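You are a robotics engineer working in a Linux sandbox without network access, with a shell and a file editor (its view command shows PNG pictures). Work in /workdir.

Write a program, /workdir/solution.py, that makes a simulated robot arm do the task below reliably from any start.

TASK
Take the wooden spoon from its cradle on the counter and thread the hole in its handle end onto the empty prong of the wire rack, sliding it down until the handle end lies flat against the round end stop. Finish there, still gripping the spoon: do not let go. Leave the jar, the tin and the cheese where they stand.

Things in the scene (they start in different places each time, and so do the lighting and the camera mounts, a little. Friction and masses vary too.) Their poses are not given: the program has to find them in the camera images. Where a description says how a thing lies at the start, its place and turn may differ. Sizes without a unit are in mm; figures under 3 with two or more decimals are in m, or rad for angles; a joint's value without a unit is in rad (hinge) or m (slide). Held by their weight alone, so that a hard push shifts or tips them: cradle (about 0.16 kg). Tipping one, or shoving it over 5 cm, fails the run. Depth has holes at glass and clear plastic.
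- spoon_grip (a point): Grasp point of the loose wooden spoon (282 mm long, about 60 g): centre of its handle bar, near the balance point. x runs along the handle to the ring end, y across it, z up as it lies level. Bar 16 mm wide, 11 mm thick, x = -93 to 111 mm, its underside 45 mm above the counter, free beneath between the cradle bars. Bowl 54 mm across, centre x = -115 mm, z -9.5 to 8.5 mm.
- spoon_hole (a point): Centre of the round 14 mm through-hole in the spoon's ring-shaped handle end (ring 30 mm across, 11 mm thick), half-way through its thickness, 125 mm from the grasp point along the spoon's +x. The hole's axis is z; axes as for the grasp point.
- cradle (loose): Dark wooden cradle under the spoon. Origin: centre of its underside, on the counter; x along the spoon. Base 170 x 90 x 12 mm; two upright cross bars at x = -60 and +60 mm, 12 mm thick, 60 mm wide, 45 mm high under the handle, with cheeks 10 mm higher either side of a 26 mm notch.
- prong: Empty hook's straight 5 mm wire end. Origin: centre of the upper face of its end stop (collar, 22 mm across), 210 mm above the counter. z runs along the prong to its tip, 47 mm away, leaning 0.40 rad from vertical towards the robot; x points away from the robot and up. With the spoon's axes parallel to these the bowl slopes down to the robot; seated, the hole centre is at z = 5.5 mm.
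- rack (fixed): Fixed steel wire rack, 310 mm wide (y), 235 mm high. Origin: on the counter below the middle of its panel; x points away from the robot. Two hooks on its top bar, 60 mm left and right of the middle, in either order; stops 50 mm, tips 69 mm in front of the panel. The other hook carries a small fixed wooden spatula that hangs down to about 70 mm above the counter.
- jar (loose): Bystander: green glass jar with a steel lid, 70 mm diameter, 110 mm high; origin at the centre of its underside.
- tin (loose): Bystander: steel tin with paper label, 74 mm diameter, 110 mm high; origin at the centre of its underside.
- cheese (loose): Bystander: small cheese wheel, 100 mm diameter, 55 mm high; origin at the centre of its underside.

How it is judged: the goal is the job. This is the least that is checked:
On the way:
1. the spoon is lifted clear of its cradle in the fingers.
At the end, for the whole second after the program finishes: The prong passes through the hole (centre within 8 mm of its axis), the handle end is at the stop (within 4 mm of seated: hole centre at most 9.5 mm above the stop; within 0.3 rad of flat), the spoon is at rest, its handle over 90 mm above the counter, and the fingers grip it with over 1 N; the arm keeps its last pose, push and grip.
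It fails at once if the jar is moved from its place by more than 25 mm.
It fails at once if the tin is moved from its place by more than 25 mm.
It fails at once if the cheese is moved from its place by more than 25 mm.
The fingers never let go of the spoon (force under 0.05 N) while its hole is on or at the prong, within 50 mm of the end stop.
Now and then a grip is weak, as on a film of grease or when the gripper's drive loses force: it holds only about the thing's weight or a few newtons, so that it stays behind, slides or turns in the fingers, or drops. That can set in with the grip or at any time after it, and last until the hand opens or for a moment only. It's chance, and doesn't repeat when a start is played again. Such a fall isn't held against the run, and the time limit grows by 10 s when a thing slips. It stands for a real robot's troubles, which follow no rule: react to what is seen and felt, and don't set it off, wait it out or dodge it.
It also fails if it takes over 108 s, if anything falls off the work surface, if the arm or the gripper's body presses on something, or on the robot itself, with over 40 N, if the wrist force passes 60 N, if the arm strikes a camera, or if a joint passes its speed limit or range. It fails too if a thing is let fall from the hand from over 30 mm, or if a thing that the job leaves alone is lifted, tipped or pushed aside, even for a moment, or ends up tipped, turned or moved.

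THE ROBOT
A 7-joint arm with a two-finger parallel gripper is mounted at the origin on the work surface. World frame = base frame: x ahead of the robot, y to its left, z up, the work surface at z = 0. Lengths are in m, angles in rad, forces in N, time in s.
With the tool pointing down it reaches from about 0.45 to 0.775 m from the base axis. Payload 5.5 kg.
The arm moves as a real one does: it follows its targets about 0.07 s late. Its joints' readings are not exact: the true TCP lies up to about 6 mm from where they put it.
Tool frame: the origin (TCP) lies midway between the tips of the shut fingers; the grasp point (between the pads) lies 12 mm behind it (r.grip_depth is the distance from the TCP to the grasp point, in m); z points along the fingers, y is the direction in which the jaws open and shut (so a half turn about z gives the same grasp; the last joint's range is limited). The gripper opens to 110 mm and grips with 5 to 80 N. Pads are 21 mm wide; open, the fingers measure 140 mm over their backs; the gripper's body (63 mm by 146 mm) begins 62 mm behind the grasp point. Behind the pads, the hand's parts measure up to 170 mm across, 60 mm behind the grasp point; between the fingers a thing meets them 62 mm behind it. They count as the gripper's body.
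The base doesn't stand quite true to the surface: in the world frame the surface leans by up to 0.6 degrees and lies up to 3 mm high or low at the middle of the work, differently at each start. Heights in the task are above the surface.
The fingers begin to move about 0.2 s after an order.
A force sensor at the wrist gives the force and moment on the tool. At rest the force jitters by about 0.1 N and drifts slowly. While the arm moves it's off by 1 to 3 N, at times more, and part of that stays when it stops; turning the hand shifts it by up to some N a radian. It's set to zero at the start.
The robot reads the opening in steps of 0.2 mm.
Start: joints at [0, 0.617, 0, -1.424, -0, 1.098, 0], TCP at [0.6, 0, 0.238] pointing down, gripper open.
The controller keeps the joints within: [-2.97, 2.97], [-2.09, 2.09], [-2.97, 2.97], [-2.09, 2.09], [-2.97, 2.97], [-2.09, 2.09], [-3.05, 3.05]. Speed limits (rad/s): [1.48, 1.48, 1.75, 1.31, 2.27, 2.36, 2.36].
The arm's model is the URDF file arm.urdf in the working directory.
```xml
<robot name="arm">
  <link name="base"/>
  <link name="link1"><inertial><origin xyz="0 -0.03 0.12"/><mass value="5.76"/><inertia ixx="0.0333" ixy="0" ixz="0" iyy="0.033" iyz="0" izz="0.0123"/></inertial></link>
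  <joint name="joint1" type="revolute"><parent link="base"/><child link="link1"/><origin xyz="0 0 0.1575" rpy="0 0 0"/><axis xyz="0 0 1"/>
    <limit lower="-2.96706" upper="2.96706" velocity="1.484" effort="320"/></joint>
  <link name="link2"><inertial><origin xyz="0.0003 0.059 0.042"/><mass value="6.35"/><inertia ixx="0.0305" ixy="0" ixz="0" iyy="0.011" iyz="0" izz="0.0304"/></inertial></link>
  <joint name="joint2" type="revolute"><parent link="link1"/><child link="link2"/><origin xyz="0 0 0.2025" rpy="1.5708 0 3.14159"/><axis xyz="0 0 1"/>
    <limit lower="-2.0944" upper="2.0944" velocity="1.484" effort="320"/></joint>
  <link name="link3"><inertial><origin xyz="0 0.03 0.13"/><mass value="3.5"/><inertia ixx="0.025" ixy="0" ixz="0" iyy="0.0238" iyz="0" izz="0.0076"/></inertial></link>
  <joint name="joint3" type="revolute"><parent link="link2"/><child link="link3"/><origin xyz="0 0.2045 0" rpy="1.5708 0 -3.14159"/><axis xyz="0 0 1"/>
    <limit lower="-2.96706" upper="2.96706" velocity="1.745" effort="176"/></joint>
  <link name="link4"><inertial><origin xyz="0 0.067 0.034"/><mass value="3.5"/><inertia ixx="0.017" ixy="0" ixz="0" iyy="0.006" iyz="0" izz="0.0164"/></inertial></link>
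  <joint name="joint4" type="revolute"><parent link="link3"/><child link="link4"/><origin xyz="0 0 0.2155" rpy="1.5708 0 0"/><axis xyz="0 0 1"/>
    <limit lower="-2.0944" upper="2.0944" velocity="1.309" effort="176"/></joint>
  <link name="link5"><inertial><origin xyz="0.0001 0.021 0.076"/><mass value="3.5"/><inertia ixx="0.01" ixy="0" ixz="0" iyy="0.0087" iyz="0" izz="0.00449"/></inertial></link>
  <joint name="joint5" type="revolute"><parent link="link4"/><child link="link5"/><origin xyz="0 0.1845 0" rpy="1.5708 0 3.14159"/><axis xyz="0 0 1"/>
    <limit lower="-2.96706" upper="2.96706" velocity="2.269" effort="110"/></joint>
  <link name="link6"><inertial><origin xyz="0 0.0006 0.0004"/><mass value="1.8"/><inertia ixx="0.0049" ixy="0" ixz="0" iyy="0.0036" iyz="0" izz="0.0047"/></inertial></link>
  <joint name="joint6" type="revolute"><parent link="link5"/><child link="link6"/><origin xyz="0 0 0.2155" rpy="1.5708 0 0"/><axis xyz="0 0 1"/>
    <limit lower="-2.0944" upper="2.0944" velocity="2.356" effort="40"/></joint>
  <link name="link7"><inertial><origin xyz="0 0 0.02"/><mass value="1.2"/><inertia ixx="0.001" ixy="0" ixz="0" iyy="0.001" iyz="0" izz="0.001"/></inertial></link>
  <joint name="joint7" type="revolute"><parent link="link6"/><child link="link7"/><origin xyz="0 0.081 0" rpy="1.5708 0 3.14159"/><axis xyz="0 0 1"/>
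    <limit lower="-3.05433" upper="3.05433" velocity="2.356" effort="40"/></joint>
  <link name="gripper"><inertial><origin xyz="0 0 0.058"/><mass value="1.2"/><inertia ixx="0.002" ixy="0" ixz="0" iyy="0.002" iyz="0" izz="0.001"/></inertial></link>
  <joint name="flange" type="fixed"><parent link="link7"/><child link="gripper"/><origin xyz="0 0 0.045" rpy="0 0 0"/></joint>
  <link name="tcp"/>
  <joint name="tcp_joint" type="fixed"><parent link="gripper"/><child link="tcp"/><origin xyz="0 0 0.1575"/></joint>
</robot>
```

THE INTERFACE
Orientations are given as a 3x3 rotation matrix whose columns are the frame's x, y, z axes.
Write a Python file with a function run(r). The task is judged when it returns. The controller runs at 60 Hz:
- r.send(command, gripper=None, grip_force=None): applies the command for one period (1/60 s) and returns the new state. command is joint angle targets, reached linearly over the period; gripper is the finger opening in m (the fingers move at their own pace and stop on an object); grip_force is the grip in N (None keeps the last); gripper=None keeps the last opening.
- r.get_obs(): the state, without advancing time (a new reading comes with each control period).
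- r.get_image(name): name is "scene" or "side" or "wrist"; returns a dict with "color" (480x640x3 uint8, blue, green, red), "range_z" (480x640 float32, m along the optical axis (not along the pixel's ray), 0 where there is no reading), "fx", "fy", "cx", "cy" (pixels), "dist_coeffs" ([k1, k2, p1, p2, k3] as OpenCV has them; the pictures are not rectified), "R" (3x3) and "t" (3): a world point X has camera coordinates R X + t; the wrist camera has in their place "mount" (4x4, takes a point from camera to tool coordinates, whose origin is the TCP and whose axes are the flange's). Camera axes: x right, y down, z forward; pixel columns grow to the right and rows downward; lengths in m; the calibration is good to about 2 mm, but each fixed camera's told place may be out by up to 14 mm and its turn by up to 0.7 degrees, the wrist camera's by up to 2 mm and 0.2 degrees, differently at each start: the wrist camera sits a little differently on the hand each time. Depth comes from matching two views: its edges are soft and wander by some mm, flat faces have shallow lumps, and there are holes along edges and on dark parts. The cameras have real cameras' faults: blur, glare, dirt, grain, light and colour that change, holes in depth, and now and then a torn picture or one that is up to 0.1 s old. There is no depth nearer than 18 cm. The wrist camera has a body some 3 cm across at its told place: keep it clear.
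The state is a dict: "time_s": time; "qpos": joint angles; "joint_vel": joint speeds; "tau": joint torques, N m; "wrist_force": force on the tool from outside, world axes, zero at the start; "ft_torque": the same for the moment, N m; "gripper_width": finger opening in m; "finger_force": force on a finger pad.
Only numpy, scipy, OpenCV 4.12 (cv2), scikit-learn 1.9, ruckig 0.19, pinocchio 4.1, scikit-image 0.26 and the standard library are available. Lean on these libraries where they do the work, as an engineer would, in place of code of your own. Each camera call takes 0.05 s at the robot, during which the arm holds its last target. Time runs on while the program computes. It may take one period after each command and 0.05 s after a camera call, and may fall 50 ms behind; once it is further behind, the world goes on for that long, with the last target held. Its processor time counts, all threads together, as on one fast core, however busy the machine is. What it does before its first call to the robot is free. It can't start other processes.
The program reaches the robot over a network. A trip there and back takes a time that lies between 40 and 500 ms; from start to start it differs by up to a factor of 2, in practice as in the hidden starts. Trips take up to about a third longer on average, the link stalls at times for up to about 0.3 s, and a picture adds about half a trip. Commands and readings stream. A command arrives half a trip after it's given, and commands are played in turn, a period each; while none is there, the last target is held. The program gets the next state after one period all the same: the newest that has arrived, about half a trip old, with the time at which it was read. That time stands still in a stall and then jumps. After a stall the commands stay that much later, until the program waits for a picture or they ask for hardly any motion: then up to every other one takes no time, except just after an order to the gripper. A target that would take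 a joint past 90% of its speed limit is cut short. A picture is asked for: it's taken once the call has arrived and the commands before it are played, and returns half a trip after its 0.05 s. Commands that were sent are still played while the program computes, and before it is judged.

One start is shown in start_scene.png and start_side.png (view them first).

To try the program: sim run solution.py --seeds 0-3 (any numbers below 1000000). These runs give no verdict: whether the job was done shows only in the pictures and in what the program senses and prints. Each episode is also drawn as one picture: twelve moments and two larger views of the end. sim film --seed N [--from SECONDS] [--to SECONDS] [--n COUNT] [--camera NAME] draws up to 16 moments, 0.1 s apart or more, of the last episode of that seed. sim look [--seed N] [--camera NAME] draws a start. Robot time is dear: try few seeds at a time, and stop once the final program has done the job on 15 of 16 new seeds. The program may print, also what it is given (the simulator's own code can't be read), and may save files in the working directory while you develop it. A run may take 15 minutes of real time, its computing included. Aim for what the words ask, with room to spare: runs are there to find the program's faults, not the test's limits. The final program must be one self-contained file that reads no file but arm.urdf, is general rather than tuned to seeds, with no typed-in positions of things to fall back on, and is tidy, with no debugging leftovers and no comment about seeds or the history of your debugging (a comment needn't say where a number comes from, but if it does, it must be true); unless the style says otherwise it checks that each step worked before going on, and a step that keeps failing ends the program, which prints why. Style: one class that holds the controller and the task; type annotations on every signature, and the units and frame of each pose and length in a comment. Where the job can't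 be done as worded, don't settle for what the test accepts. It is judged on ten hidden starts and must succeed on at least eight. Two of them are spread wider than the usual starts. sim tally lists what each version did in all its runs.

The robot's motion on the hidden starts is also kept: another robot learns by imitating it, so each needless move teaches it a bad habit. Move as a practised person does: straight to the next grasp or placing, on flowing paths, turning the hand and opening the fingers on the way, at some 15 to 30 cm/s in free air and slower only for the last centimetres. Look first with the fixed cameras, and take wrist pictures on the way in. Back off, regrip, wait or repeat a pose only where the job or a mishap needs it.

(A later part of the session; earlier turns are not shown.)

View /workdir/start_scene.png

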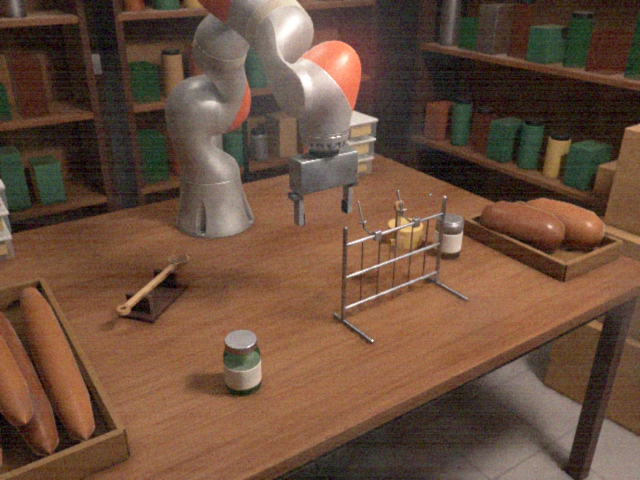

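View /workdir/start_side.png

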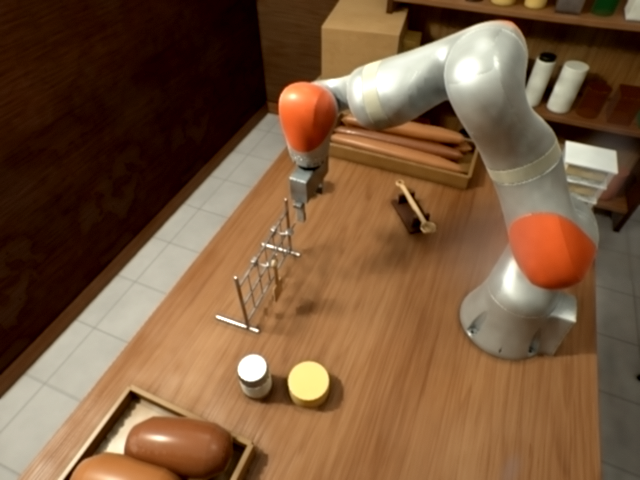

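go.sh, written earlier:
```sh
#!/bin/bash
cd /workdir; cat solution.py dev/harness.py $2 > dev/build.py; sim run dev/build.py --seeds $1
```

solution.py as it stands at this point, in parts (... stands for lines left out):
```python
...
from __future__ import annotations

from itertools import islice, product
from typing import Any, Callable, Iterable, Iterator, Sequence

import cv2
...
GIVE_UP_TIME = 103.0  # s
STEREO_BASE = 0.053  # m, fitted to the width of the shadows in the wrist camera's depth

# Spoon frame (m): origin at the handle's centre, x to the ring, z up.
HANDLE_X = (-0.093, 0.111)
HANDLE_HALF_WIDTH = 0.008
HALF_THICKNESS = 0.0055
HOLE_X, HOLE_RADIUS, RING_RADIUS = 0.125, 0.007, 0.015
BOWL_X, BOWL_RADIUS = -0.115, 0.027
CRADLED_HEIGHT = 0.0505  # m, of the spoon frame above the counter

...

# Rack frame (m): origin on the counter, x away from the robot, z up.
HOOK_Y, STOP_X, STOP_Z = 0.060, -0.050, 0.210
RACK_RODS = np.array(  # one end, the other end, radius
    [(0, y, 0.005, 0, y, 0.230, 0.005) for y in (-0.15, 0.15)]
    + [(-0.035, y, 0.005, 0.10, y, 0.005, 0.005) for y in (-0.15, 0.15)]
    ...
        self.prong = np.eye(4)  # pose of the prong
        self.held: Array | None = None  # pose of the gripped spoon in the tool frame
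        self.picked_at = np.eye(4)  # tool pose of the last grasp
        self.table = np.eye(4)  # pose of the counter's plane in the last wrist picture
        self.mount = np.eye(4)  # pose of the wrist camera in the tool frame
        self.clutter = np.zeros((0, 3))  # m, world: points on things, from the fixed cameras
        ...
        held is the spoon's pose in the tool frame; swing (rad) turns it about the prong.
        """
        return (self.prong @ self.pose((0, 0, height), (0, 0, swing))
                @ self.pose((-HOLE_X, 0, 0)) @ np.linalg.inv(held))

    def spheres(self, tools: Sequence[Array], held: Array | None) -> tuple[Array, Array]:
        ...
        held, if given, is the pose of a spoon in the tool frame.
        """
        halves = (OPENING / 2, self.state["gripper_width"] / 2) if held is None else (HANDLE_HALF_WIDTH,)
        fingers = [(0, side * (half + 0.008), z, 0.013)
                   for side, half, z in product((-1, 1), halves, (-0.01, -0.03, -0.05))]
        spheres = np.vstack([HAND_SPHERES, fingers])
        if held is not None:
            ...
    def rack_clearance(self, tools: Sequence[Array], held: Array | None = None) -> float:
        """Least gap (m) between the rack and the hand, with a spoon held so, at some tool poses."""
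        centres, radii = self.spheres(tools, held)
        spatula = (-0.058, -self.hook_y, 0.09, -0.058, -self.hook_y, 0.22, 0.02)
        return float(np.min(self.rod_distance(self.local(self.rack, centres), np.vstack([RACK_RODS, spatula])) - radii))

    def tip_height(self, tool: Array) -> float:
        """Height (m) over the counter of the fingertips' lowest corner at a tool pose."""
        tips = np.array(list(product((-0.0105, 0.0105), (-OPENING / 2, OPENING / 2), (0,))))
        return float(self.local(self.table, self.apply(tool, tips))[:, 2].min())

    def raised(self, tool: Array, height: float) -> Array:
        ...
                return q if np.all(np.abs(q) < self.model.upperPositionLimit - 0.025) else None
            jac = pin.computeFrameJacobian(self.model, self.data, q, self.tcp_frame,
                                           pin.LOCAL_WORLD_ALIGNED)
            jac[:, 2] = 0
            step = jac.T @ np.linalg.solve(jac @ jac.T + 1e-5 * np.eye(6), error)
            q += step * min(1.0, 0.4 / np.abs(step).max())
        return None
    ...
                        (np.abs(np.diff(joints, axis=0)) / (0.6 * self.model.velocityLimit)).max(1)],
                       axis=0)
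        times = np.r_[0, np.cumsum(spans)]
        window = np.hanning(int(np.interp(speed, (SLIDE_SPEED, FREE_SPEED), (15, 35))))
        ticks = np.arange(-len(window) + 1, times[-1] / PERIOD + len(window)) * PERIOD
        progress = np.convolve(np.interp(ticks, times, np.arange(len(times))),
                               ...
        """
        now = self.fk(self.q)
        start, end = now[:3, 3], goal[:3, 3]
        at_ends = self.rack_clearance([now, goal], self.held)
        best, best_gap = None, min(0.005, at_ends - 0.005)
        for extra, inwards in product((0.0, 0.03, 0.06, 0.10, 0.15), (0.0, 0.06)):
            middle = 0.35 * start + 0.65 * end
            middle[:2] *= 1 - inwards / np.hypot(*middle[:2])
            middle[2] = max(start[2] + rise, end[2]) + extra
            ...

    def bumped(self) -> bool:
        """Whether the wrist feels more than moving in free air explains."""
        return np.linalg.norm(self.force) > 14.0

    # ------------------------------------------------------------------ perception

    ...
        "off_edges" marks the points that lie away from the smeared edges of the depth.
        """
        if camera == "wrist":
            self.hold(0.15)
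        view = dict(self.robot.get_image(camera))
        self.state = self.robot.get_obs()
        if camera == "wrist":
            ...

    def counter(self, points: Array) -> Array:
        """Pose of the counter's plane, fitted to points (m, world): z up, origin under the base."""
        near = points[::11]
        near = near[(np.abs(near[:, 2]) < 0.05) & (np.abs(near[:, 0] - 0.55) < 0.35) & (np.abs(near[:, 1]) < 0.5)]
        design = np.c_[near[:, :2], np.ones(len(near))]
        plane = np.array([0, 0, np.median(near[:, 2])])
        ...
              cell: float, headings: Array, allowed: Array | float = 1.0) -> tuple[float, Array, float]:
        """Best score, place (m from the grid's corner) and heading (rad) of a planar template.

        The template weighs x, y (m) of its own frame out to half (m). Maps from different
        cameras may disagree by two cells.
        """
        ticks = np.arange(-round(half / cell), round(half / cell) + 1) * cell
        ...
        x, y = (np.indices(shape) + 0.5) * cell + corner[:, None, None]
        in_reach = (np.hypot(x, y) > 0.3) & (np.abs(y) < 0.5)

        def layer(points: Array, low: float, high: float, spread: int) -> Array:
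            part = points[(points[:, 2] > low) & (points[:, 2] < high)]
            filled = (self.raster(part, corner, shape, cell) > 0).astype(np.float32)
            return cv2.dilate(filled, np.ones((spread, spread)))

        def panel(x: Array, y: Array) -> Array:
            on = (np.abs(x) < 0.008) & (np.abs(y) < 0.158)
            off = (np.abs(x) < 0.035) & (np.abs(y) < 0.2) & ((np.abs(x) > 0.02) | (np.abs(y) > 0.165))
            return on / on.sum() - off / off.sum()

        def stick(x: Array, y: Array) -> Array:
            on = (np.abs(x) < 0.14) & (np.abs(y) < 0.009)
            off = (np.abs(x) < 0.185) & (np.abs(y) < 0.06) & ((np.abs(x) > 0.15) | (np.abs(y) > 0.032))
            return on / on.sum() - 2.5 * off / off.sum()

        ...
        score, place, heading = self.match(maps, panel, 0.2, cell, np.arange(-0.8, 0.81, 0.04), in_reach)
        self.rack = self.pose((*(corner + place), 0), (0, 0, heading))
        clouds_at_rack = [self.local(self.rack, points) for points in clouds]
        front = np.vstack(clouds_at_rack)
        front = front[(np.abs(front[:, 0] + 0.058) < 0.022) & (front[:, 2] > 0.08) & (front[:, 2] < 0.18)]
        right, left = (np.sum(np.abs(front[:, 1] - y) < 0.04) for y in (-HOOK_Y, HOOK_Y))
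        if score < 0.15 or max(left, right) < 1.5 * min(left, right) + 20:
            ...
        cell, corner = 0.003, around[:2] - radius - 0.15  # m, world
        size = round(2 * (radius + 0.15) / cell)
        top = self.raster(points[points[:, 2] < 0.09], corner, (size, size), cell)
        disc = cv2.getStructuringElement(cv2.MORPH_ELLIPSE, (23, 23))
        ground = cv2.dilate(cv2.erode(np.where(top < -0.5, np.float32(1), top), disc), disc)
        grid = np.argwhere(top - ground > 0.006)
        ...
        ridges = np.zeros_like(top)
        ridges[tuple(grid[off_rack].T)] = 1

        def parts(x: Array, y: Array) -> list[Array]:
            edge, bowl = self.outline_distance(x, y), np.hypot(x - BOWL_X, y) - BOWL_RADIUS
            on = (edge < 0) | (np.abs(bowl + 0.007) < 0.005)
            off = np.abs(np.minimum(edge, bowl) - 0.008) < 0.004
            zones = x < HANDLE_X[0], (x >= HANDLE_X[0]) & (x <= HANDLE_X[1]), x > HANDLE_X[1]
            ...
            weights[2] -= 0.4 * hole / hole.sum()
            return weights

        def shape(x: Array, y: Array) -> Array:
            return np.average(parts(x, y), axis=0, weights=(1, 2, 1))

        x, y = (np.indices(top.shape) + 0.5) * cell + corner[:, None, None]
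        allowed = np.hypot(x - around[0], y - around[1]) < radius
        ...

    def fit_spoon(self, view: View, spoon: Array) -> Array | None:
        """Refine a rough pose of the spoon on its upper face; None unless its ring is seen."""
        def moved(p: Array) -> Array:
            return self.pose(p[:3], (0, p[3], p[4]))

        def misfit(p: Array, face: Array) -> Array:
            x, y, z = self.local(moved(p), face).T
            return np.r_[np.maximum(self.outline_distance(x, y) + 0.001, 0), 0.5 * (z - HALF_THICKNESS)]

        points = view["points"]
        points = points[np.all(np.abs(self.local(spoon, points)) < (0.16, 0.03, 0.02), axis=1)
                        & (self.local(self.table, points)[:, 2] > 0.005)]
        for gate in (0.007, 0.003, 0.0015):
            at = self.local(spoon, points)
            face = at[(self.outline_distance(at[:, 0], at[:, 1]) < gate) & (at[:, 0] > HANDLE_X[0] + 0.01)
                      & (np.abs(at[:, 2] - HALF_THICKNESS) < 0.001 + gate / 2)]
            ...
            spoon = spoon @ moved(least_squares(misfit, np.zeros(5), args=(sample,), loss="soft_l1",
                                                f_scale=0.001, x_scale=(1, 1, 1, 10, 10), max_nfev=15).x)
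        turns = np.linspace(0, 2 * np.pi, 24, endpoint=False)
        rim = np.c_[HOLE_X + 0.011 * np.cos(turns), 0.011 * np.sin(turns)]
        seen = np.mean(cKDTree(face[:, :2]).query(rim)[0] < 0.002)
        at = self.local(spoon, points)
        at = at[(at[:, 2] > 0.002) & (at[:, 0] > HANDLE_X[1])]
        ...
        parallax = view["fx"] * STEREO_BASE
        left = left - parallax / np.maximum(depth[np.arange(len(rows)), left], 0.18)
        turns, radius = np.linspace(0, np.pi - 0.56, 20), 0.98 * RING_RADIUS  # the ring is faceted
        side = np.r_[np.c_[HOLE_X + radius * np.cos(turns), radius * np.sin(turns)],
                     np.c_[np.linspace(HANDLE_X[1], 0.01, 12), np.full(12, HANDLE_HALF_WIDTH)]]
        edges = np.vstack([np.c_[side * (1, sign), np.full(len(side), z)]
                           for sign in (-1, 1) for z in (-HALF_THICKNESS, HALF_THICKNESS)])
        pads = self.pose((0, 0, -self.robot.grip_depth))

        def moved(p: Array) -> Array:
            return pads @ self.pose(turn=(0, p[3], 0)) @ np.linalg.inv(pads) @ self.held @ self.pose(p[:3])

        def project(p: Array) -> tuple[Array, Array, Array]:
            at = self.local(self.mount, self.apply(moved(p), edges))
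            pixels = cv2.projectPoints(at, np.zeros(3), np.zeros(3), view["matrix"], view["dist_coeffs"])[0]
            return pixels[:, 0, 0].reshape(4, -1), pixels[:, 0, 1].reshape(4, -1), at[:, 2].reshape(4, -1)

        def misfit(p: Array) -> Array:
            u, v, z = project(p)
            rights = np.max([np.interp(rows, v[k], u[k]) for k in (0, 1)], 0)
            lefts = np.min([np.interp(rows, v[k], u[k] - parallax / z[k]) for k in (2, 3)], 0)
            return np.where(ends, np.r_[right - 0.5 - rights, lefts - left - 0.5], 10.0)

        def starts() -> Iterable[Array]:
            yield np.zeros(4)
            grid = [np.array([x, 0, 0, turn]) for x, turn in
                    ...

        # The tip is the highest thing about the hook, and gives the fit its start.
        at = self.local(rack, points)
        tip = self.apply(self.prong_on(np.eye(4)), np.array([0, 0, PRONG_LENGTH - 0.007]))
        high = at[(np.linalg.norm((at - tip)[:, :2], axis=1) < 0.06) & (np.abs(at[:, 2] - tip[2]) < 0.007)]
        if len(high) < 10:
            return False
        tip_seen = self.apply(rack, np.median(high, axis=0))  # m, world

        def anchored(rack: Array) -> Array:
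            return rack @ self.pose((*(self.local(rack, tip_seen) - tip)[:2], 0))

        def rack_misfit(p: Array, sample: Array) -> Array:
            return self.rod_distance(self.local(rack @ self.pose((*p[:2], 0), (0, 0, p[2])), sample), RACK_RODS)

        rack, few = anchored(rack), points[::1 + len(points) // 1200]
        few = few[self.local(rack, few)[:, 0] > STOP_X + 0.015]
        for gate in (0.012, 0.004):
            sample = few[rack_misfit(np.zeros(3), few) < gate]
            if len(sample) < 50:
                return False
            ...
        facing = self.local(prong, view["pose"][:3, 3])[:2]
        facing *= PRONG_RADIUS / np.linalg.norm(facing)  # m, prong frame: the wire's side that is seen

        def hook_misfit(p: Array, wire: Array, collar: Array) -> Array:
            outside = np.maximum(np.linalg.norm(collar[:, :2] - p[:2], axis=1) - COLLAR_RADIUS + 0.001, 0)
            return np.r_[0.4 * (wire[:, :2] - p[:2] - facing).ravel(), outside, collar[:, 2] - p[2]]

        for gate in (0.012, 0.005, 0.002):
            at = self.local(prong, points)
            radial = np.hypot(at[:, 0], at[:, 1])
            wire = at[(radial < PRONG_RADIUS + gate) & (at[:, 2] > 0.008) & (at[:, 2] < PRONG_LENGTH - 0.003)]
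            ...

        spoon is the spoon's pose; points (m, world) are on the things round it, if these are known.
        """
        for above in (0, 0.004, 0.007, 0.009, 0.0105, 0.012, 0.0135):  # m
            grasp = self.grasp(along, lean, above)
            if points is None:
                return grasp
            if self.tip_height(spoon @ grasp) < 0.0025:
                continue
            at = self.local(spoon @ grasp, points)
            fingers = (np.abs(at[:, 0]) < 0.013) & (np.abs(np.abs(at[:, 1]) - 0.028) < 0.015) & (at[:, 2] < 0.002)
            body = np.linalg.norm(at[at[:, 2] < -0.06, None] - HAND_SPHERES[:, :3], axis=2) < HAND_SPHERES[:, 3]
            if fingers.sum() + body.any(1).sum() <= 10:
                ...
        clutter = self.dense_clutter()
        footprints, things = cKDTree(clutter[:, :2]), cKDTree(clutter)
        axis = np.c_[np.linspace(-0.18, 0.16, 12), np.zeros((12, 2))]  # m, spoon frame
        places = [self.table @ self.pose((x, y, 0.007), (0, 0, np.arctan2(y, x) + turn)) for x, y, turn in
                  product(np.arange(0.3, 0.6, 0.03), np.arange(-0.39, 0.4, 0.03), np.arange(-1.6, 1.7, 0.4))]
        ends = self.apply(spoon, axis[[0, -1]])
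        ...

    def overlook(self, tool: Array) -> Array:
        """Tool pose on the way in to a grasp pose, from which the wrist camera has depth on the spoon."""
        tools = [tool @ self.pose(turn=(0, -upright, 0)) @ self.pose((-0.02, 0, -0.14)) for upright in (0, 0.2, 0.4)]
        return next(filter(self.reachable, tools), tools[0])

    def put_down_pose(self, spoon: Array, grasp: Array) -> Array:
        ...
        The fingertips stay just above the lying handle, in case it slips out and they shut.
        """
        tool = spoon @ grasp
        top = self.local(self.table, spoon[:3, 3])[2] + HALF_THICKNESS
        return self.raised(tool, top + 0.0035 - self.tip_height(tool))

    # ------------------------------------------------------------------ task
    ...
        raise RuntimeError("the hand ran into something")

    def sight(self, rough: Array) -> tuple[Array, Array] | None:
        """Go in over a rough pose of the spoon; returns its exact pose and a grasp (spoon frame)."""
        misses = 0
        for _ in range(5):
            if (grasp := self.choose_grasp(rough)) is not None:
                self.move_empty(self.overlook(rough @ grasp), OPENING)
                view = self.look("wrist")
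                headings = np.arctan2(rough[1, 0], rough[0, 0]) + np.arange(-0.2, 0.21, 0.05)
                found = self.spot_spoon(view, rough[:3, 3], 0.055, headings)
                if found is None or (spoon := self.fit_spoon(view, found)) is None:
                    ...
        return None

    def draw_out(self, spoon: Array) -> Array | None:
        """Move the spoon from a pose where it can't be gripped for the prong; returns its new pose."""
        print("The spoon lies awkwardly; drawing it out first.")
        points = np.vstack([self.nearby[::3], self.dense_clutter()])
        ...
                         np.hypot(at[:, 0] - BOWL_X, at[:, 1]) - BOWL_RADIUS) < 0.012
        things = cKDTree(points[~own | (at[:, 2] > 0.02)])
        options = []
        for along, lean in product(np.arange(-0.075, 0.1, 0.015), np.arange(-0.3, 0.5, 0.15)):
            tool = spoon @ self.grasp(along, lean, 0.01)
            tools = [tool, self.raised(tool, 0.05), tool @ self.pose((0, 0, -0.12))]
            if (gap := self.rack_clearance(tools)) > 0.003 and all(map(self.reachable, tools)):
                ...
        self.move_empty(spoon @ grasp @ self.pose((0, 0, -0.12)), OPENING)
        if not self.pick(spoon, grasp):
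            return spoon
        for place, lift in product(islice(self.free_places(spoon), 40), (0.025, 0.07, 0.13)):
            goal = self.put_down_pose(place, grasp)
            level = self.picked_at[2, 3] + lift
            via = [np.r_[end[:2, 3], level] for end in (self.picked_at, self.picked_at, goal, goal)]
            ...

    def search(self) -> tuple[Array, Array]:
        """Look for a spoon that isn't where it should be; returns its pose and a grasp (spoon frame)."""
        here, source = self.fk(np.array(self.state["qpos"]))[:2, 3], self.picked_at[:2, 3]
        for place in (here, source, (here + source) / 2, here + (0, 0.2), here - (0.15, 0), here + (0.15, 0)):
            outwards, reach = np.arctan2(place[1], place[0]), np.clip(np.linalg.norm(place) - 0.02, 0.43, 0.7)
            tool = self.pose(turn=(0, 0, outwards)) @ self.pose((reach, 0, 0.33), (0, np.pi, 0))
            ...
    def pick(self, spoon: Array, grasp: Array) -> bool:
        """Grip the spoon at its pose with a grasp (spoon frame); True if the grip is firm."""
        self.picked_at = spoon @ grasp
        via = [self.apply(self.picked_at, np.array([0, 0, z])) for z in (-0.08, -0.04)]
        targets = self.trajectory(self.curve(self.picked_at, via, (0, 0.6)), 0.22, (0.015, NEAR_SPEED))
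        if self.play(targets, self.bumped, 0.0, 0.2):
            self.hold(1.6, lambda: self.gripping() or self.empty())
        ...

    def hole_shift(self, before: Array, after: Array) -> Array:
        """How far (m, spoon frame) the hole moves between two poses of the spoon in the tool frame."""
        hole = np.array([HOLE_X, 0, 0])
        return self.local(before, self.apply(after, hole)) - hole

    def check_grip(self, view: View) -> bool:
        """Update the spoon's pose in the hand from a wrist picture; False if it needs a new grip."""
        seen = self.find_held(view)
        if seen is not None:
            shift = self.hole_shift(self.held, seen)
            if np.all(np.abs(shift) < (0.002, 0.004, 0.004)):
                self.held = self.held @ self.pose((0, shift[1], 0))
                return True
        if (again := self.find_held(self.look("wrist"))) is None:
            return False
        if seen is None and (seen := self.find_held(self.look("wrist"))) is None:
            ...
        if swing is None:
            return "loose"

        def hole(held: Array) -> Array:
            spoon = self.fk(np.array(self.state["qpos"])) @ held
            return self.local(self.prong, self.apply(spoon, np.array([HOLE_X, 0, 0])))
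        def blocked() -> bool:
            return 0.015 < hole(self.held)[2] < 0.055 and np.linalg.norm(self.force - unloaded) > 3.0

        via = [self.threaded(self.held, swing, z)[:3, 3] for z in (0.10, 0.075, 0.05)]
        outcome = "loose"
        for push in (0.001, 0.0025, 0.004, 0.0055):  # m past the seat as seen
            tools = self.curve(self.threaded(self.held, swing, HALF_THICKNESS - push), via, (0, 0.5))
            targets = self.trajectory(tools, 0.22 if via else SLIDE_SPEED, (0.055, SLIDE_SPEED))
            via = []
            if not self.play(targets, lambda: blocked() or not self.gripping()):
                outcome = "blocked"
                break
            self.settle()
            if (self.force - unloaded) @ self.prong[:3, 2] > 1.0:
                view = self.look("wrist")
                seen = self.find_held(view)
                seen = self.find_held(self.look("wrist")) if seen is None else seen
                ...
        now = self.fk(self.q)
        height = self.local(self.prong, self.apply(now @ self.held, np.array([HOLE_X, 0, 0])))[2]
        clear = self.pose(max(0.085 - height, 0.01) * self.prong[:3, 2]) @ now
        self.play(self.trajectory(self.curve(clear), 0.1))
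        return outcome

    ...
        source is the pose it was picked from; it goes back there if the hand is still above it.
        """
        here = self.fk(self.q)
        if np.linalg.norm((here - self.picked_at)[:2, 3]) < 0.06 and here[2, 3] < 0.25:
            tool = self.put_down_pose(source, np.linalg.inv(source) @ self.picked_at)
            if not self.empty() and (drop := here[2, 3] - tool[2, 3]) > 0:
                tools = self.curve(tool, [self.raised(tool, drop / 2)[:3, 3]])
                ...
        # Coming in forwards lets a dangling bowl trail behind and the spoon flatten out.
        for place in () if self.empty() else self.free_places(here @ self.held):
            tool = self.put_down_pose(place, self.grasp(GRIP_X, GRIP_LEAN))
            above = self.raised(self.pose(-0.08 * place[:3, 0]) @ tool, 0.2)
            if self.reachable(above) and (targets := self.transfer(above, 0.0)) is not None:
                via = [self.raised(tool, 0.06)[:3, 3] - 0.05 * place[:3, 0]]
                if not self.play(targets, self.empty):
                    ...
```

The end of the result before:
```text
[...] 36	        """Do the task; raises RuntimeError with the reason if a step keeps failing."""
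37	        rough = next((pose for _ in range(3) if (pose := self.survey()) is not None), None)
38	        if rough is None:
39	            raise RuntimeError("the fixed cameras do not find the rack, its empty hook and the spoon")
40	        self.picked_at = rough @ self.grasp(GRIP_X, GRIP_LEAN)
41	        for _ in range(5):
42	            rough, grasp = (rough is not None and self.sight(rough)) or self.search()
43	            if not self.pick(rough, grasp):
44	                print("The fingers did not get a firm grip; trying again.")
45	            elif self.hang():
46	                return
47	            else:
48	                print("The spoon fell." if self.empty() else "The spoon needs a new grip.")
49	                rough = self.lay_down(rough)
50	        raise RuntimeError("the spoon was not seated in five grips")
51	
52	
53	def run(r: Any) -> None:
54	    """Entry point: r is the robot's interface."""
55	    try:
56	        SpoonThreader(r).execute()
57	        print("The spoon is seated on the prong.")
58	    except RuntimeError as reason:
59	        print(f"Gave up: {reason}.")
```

```bash
cd /workdir; python - <<'E'
s=open('solution.py').read()
def rep(a,b):
    global s
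    assert s.count(a)==1,a
    s=s.replace(a,b)
def sub(a,b,new):
    global s
    i=s.index(a);j=s.index(b,i);s=s[:i]+new+s[j:]
rep("Any, Callable, Iterable, Iterator","Any, Callable, Iterator")
rep("def starts() -> Iterable[Array]:","def starts() -> Iterator[Array]:\n            \"\"\"The pose as gripped, then the best of a grid of slides (m) and turns (rad).\"\"\"")
rep("# Spoon frame (m): origin at the handle's centre, x to the ring, z up.\n","# Spoon frame (m): origin at the handle's centre, x to the ring, z up.\n")
rep("BOWL_X, BOWL_RADIUS =","HOLE = np.array([HOLE_X, 0, 0])\nBOWL_X, BOWL_RADIUS =")
rep("self.pose((-HOLE_X, 0, 0))","self.pose(-HOLE)")
rep("RACK_RODS = np.array(  # one end, the other end, radius","RACK_RODS = np.array(  # one end, the other end and radius of posts, feet, bars, hook wires and prongs")
rep("pose of the counter's plane in the last wrist picture","pose of the counter's plane in the last look at the spoon")
rep('''        fingers = [(0, side * (half + 0.008), z, 0.013)
''','''        fingers = [(0, side * (half + 0.008), z, 0.013)  # m, tool frame
''')
rep('''0.22, 0.02)
        return float(np.min(self.rod_distance(self.local(self.rack, centres), np.vstack([RACK_RODS, spatula])) - radii))
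''','''0.22, 0.02)  # m, rack frame
        distances = self.rod_distance(self.local(self.rack, centres), np.vstack([RACK_RODS, spatula]))
        return float(np.min(distances - radii))
''')
rep("(-OPENING / 2, OPENING / 2), (0,))))\n","(-OPENING / 2, OPENING / 2), (0,))))  # m, tool frame\n")
rep("            jac[:, 2] = 0\n","            jac[:, 2] = 0  # joint 3 stays put, which keeps the elbow up\n")
rep("        window = np.hanning","        # Smoothing the progress along the path eases the start and the stop without cutting corners.\n        window = np.hanning")
rep("        at_ends = self.rack_clearance([now, goal], self.held)\n","        at_ends = self.rack_clearance([now, goal], self.held)  # m\n")
rep("(0.0, 0.03, 0.06, 0.10, 0.15), (0.0, 0.06)):\n","(0.0, 0.03, 0.06, 0.10, 0.15), (0.0, 0.06)):  # m up, m towards the base\n")
rep("np.linalg.norm(self.force) > 14.0\n","np.linalg.norm(self.force) > 14.0  # N\n")
rep("            self.hold(0.15)\n","            self.hold(0.15)  # the arm lags, and the picture may be a little old\n")
rep("        near = points[::11]\n","        near = points[::11]  # m, world: kept where they are low and in front of the robot\n")
rep('''The template weighs x, y (m) of its own frame out to half (m). Maps from different
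        cameras may disagree by two cells.''','''The template weighs x, y (m) of its own frame out to half (m). The maps have cells of
        the given size (m), and those of different cameras may disagree by two cells.''')
rep("spread: int) -> Array:\n","spread: int) -> Array:\n            \"\"\"Cells with points between two heights (m) over the counter, spread over some cells.\"\"\"\n")
rep("        def panel(x: Array, y: Array) -> Array:\n","        def panel(x: Array, y: Array) -> Array:\n            \"\"\"Template of the rack from above; x, y in the rack frame (m).\"\"\"\n")
rep("        def stick(x: Array, y: Array) -> Array:\n","        def stick(x: Array, y: Array) -> Array:\n            \"\"\"Template of the spoon with clear space round it; x, y in the spoon frame (m).\"\"\"\n")
rep("        front = np.vstack(clouds_at_rack)\n","        front = np.vstack(clouds_at_rack)  # m, rack frame: kept where a spatula would hang\n")
rep("        disc = cv2.get","        # Ridges are whatever stands out from its surroundings and is no wider than the bowl.\n        disc = cv2.get")
rep("        def parts(x: Array, y: Array) -> list[Array]:\n","        def parts(x: Array, y: Array) -> list[Array]:\n            \"\"\"Templates of bowl, bar and ring; x, y in the spoon frame (m).\"\"\"\n")
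rep("        def shape(x: Array, y: Array) -> Array:\n","        def shape(x: Array, y: Array) -> Array:\n            \"\"\"Template of the whole spoon; x, y in the spoon frame (m).\"\"\"\n")
rep('''        def moved(p: Array) -> Array:
            return self.pose(p[:3], (0, p[3], p[4]))

        def misfit(p: Array, face: Array) -> Array:
''','''        def moved(p: Array) -> Array:
            """Correction in the spoon frame: shift (m), pitch and yaw (rad)."""
            return self.pose(p[:3], (0, p[3], p[4]))

        def misfit(p: Array, face: Array) -> Array:
            """How far (m) points (m, spoon frame) lie outside and off the corrected upper face."""
''')
rep("        for gate in (0.007, 0.003, 0.0015):\n","        for gate in (0.007, 0.003, 0.0015):  # m\n")
rep("0.011 * np.sin(turns)]\n","0.011 * np.sin(turns)]  # m, spoon frame\n")
rep("        side = np.r_[np.c_[HOLE_X","        # m, spoon frame: the upper and lower edges of both sides, from the ring's tip to the pads\n        side = np.r_[np.c_[HOLE_X")
rep("        pads = self.pose((0, 0, -self.robot.grip_depth))\n\n        def moved(p: Array) -> Array:\n","        pads = self.pose((0, 0, -self.robot.grip_depth))  # pose of the pads in the tool frame\n\n        def moved(p: Array) -> Array:\n            \"\"\"Spoon's pose in the tool frame after a shift (m, spoon frame) and a turn (rad) in the pads.\"\"\"\n")
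rep("-> tuple[Array, Array, Array]:\n","-> tuple[Array, Array, Array]:\n            \"\"\"Columns, rows and depths (m, camera frame) of the four edges.\"\"\"\n")
rep("        def misfit(p: Array) -> Array:\n            u, v, z","        def misfit(p: Array) -> Array:\n            \"\"\"Pixels by which the gap is wider than predicted, on the right and then on the left.\"\"\"\n            u, v, z")
rep("PRONG_LENGTH - 0.007]))\n","PRONG_LENGTH - 0.007]))  # m, rack frame\n")
rep("        def anchored(rack: Array) -> Array:\n","        def anchored(rack: Array) -> Array:\n            \"\"\"A pose of the rack, slid along the counter to put the tip where it is seen.\"\"\"\n")
rep("        def rack_misfit(p: Array, sample: Array) -> Array:\n","        def rack_misfit(p: Array, sample: Array) -> Array:\n            \"\"\"Distance (m) of points (m, world) from the rods after a slide (m, rack frame) and turn (rad).\"\"\"\n")
rep("        for gate in (0.012, 0.004):\n","        for gate in (0.012, 0.004):  # m\n")
rep("collar: Array) -> Array:\n","collar: Array) -> Array:\n            \"\"\"How far (m) points lie off the wire and the collar after a shift, all in the prong frame (m).\"\"\"\n")
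rep("        for gate in (0.012, 0.005, 0.002):\n","        for gate in (0.012, 0.005, 0.002):  # m\n")
rep("0.012, 0.0135):  # m\n","0.012, 0.0135):  # m, spoon frame\n")
rep("            at = self.local(spoon @ grasp, points)\n","            at = self.local(spoon @ grasp, points)  # m, tool frame\n")
rep("        places = [self.table @","        # Candidates cover the counter within reach: x, y (m, world) and a turn (rad) from outwards.\n        places = [self.table @")
rep('''        tools = [tool @ self.pose(turn=(0, -upright, 0)) @ self.pose((-0.02, 0, -0.14)) for upright in (0, 0.2, 0.4)]
''','''        back = self.pose((-0.02, 0, -0.14))  # m, tool frame
        tools = [tool @ self.pose(turn=(0, -upright, 0)) @ back for upright in (0, 0.2, 0.4)]  # rad
''')
rep("[2] + HALF_THICKNESS\n","[2] + HALF_THICKNESS  # m over the counter\n")
rep('''"""Go in over a rough pose of the spoon; returns its exact pose and a grasp (spoon frame)."""''','''"""Go in over a rough pose of the spoon; returns its exact pose and a grasp (spoon frame), or None."""''')
rep('''"""Move the spoon from a pose where it can't be gripped for the prong; returns its new pose."""''','''"""Move the spoon from a pose where no grasp suits the prong; returns its new pose, None if it fell."""''')
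rep("np.arange(-0.3, 0.5, 0.15)):\n","np.arange(-0.3, 0.5, 0.15)):  # m, rad\n")
rep("(0.025, 0.07, 0.13)):\n","(0.025, 0.07, 0.13)):  # lift in m\n")
rep("self.picked_at[:2, 3]\n        for place in (here","self.picked_at[:2, 3]  # m, world\n        for place in (here")
rep("for z in (-0.08, -0.04)]\n","for z in (-0.08, -0.04)]  # z in m, tool frame\n")
rep('''        hole = np.array([HOLE_X, 0, 0])
        return self.local(before, self.apply(after, hole)) - hole
''','''        return self.local(before, self.apply(after, HOLE)) - HOLE
''')
rep("(0.002, 0.004, 0.004)):\n","(0.002, 0.004, 0.004)):  # m: no slip, only centred by the pads\n")
rep("        if (again := self.find_held","        # A spoon that has slipped will do if two pictures agree and it has not turned too far.\n        if (again := self.find_held")
sub('''        def hole(held''','''        via = [self.threaded''','''        def hole(held: Array, q: Array) -> Array:
            """Hole (m, prong frame) of a spoon held so (tool frame) at the joint angles q (rad)."""
            return self.local(self.prong, self.apply(self.fk(np.array(q)) @ held, HOLE))

        def hindered() -> bool:
            """Whether the grip fails, or the ring meets something well short of the stop."""
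            on_wire = 0.015 < hole(self.held, self.state["qpos"])[2] < 0.05  # m, prong frame
            return not self.gripping() or (on_wire and np.linalg.norm(self.force - unloaded) > 3.0)

''')
rep("for z in (0.10, 0.075, 0.05)]\n","for z in (0.10, 0.075, 0.05)]  # z in m, prong frame\n")
rep("lambda: blocked() or not self.gripping()","hindered")
sub('''                view = self.look("wrist")
                seen = self.find_held(view)''','''        self.play(self.trajectory(self.curve(clear)''','''                seen = next((p for _ in range(2) if (p := self.find_held(self.look("wrist"))) is not None), None)
                on_stop = seen is not None and np.abs(hole(seen, self.q) - (0, 0, HALF_THICKNESS)).max() < 0.006
                if on_stop and self.gripping() and (self.state["wrist_force"] - unloaded) @ self.prong[:3, 2] > 0.6:
                    return "seated"
                outcome = "blocked"
                break
        back = max(0.085 - hole(self.held, self.q)[2], 0.01)  # m along the prong, to clear its tip
        clear = self.pose(back * self.prong[:3, 2]) @ self.fk(self.q)
''')
rep("@ self.prong[:3, 2] > 1.0:\n","@ self.prong[:3, 2] > 1.0:  # N: the stop pushes back\n")
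rep('''        if np.linalg.norm((here - self.picked_at)[:2, 3]) < 0.06 and here[2, 3] < 0.25:
''','''        gone = (here - self.picked_at)[:3, 3]  # m, world
        if np.linalg.norm(gone[:2]) < 0.06 and gone[2] < 0.16:
''')
rep("[:3, 0]) @ tool, 0.2)\n","[:3, 0]) @ tool, 0.2)  # m back along the spoon, m up\n")
open('solution.py','w').write(s)
E
awk 'length>120' solution.py; python -m pyflakes solution.py 2>&1 | head
mk(){ cat > dev/inj_$1.py <<E

_fp=SpoonThreader.find_prong;_n=[0]
def _fp2(s,v):
    r=_fp(s,v);_n[0]+=1
    if _n[0]==1: print('INJECT prong error'); s.prong=s.prong@s.pose($2)
    return r
SpoonThreader.find_prong=_fp2
E
}; mk f "(0,.010,0)"; mk g "(0,0,.009)"; dev/go.sh 25 dev/inj_f.py; dev/go.sh 41 dev/inj_g.py
```

```text
seed 25: ran (19.42 s, 0.56 s of it while the program computed)
  peaks (forces smoothed over 0.04 s; joint_speed as a share of its limit): {'wrist_N': 4.62, 'joint_speed': 0.5}
  printed:
      0.92 survey (array([ 0.453, -0.183,  0.05 ,  0.25 ,  0.   ]), array([0.615, 0.069, 0.   , 0.   , 0.   ]), 0.06)
      3.56 fit_spoon [ 0.467 -0.187  0.054  0.278 -0.001]
      5.45 pick (True, array([0.028, 0.   , 0.   ]), 0.3)
      8.78 find_held (array([-0.8,  1.2,  0.7]), 0.025)
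    INJECT prong error
      8.78 find_prong (True, array([0.5697, 0.1394, 0.2125]), 0.0)
     11.45 thread ('blocked', array([-0.2, -0.4, -0.1]), np.float64(0.085))
    Threading stopped: the spoon was blocked.
     13.25 find_held (array([-1.6, -0.3, 16.7]), 0.174)
     13.94 find_held (array([-1.6, -0.3, 16.7]), 0.174)
     13.94 find_prong (True, array([0.5703, 0.1294, 0.2121]), 0.0)
     17.94 find_held (array([-0.2, -0.1,  0.6]), 0.005)
     17.94 thread ('seated', array([-3.1, -0.3,  3.7]), np.float64(0.0045))
    DONE
    saved r_31278_17654
seed 25 drawn, picture: /workdir/pics/film_35_25.png
1 run
seed 41: ran (31.58 s, 0.9 s of it while the program computed)
  peaks (forces smoothed over 0.04 s; joint_speed as a share of its limit): {'wrist_N': 3.28, 'joint_speed': 0.61}
  printed:
      0.84 survey (array([ 0.561, -0.135,  0.05 ,  0.39 ,  0.   ]), array([0.579, 0.135, 0.   , 0.12 , 0.   ]), -0.06)
      3.48 fit_spoon [ 0.569 -0.129  0.057  0.37   0.001]
      5.40 pick (True, array([0.028, 0.   , 0.   ]), 0.37)
      8.53 find_held (array([-0.1, -0. ,  0.1]), 0.019)
    INJECT prong error
      8.53 find_prong (True, array([0.5437, 0.0728, 0.2234]), 0.0)
     15.01 thread ('loose', array([-0.2,  0.2, -1.3]), np.float64(0.085))
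    Threading stopped: the spoon was loose.
    The spoon needs a new grip.
     19.38 lay_down [ 0.36   0.21   0.009  0.928 -0.003]
     21.15 fit_spoon [ 0.358  0.213  0.01   0.938 -0.021]
     22.97 pick (True, array([0.028 , 0.    , 0.0105]), 0.3)
     25.66 find_held (array([-0.4, -0.3, -0.1]), 0.019)
     25.66 find_prong (True, array([0.547 , 0.0733, 0.2154]), 0.0)
     30.14 find_held (array([-0.2, -0. ,  1.8]), 0.041)
     30.14 thread ('seated', array([-2.1, -0.8,  2. ]), np.float64(0.003))
    DONE
    saved r_32235_17688
seed 41 drawn, picture: /workdir/pics/film_36_41.png
1 run
```

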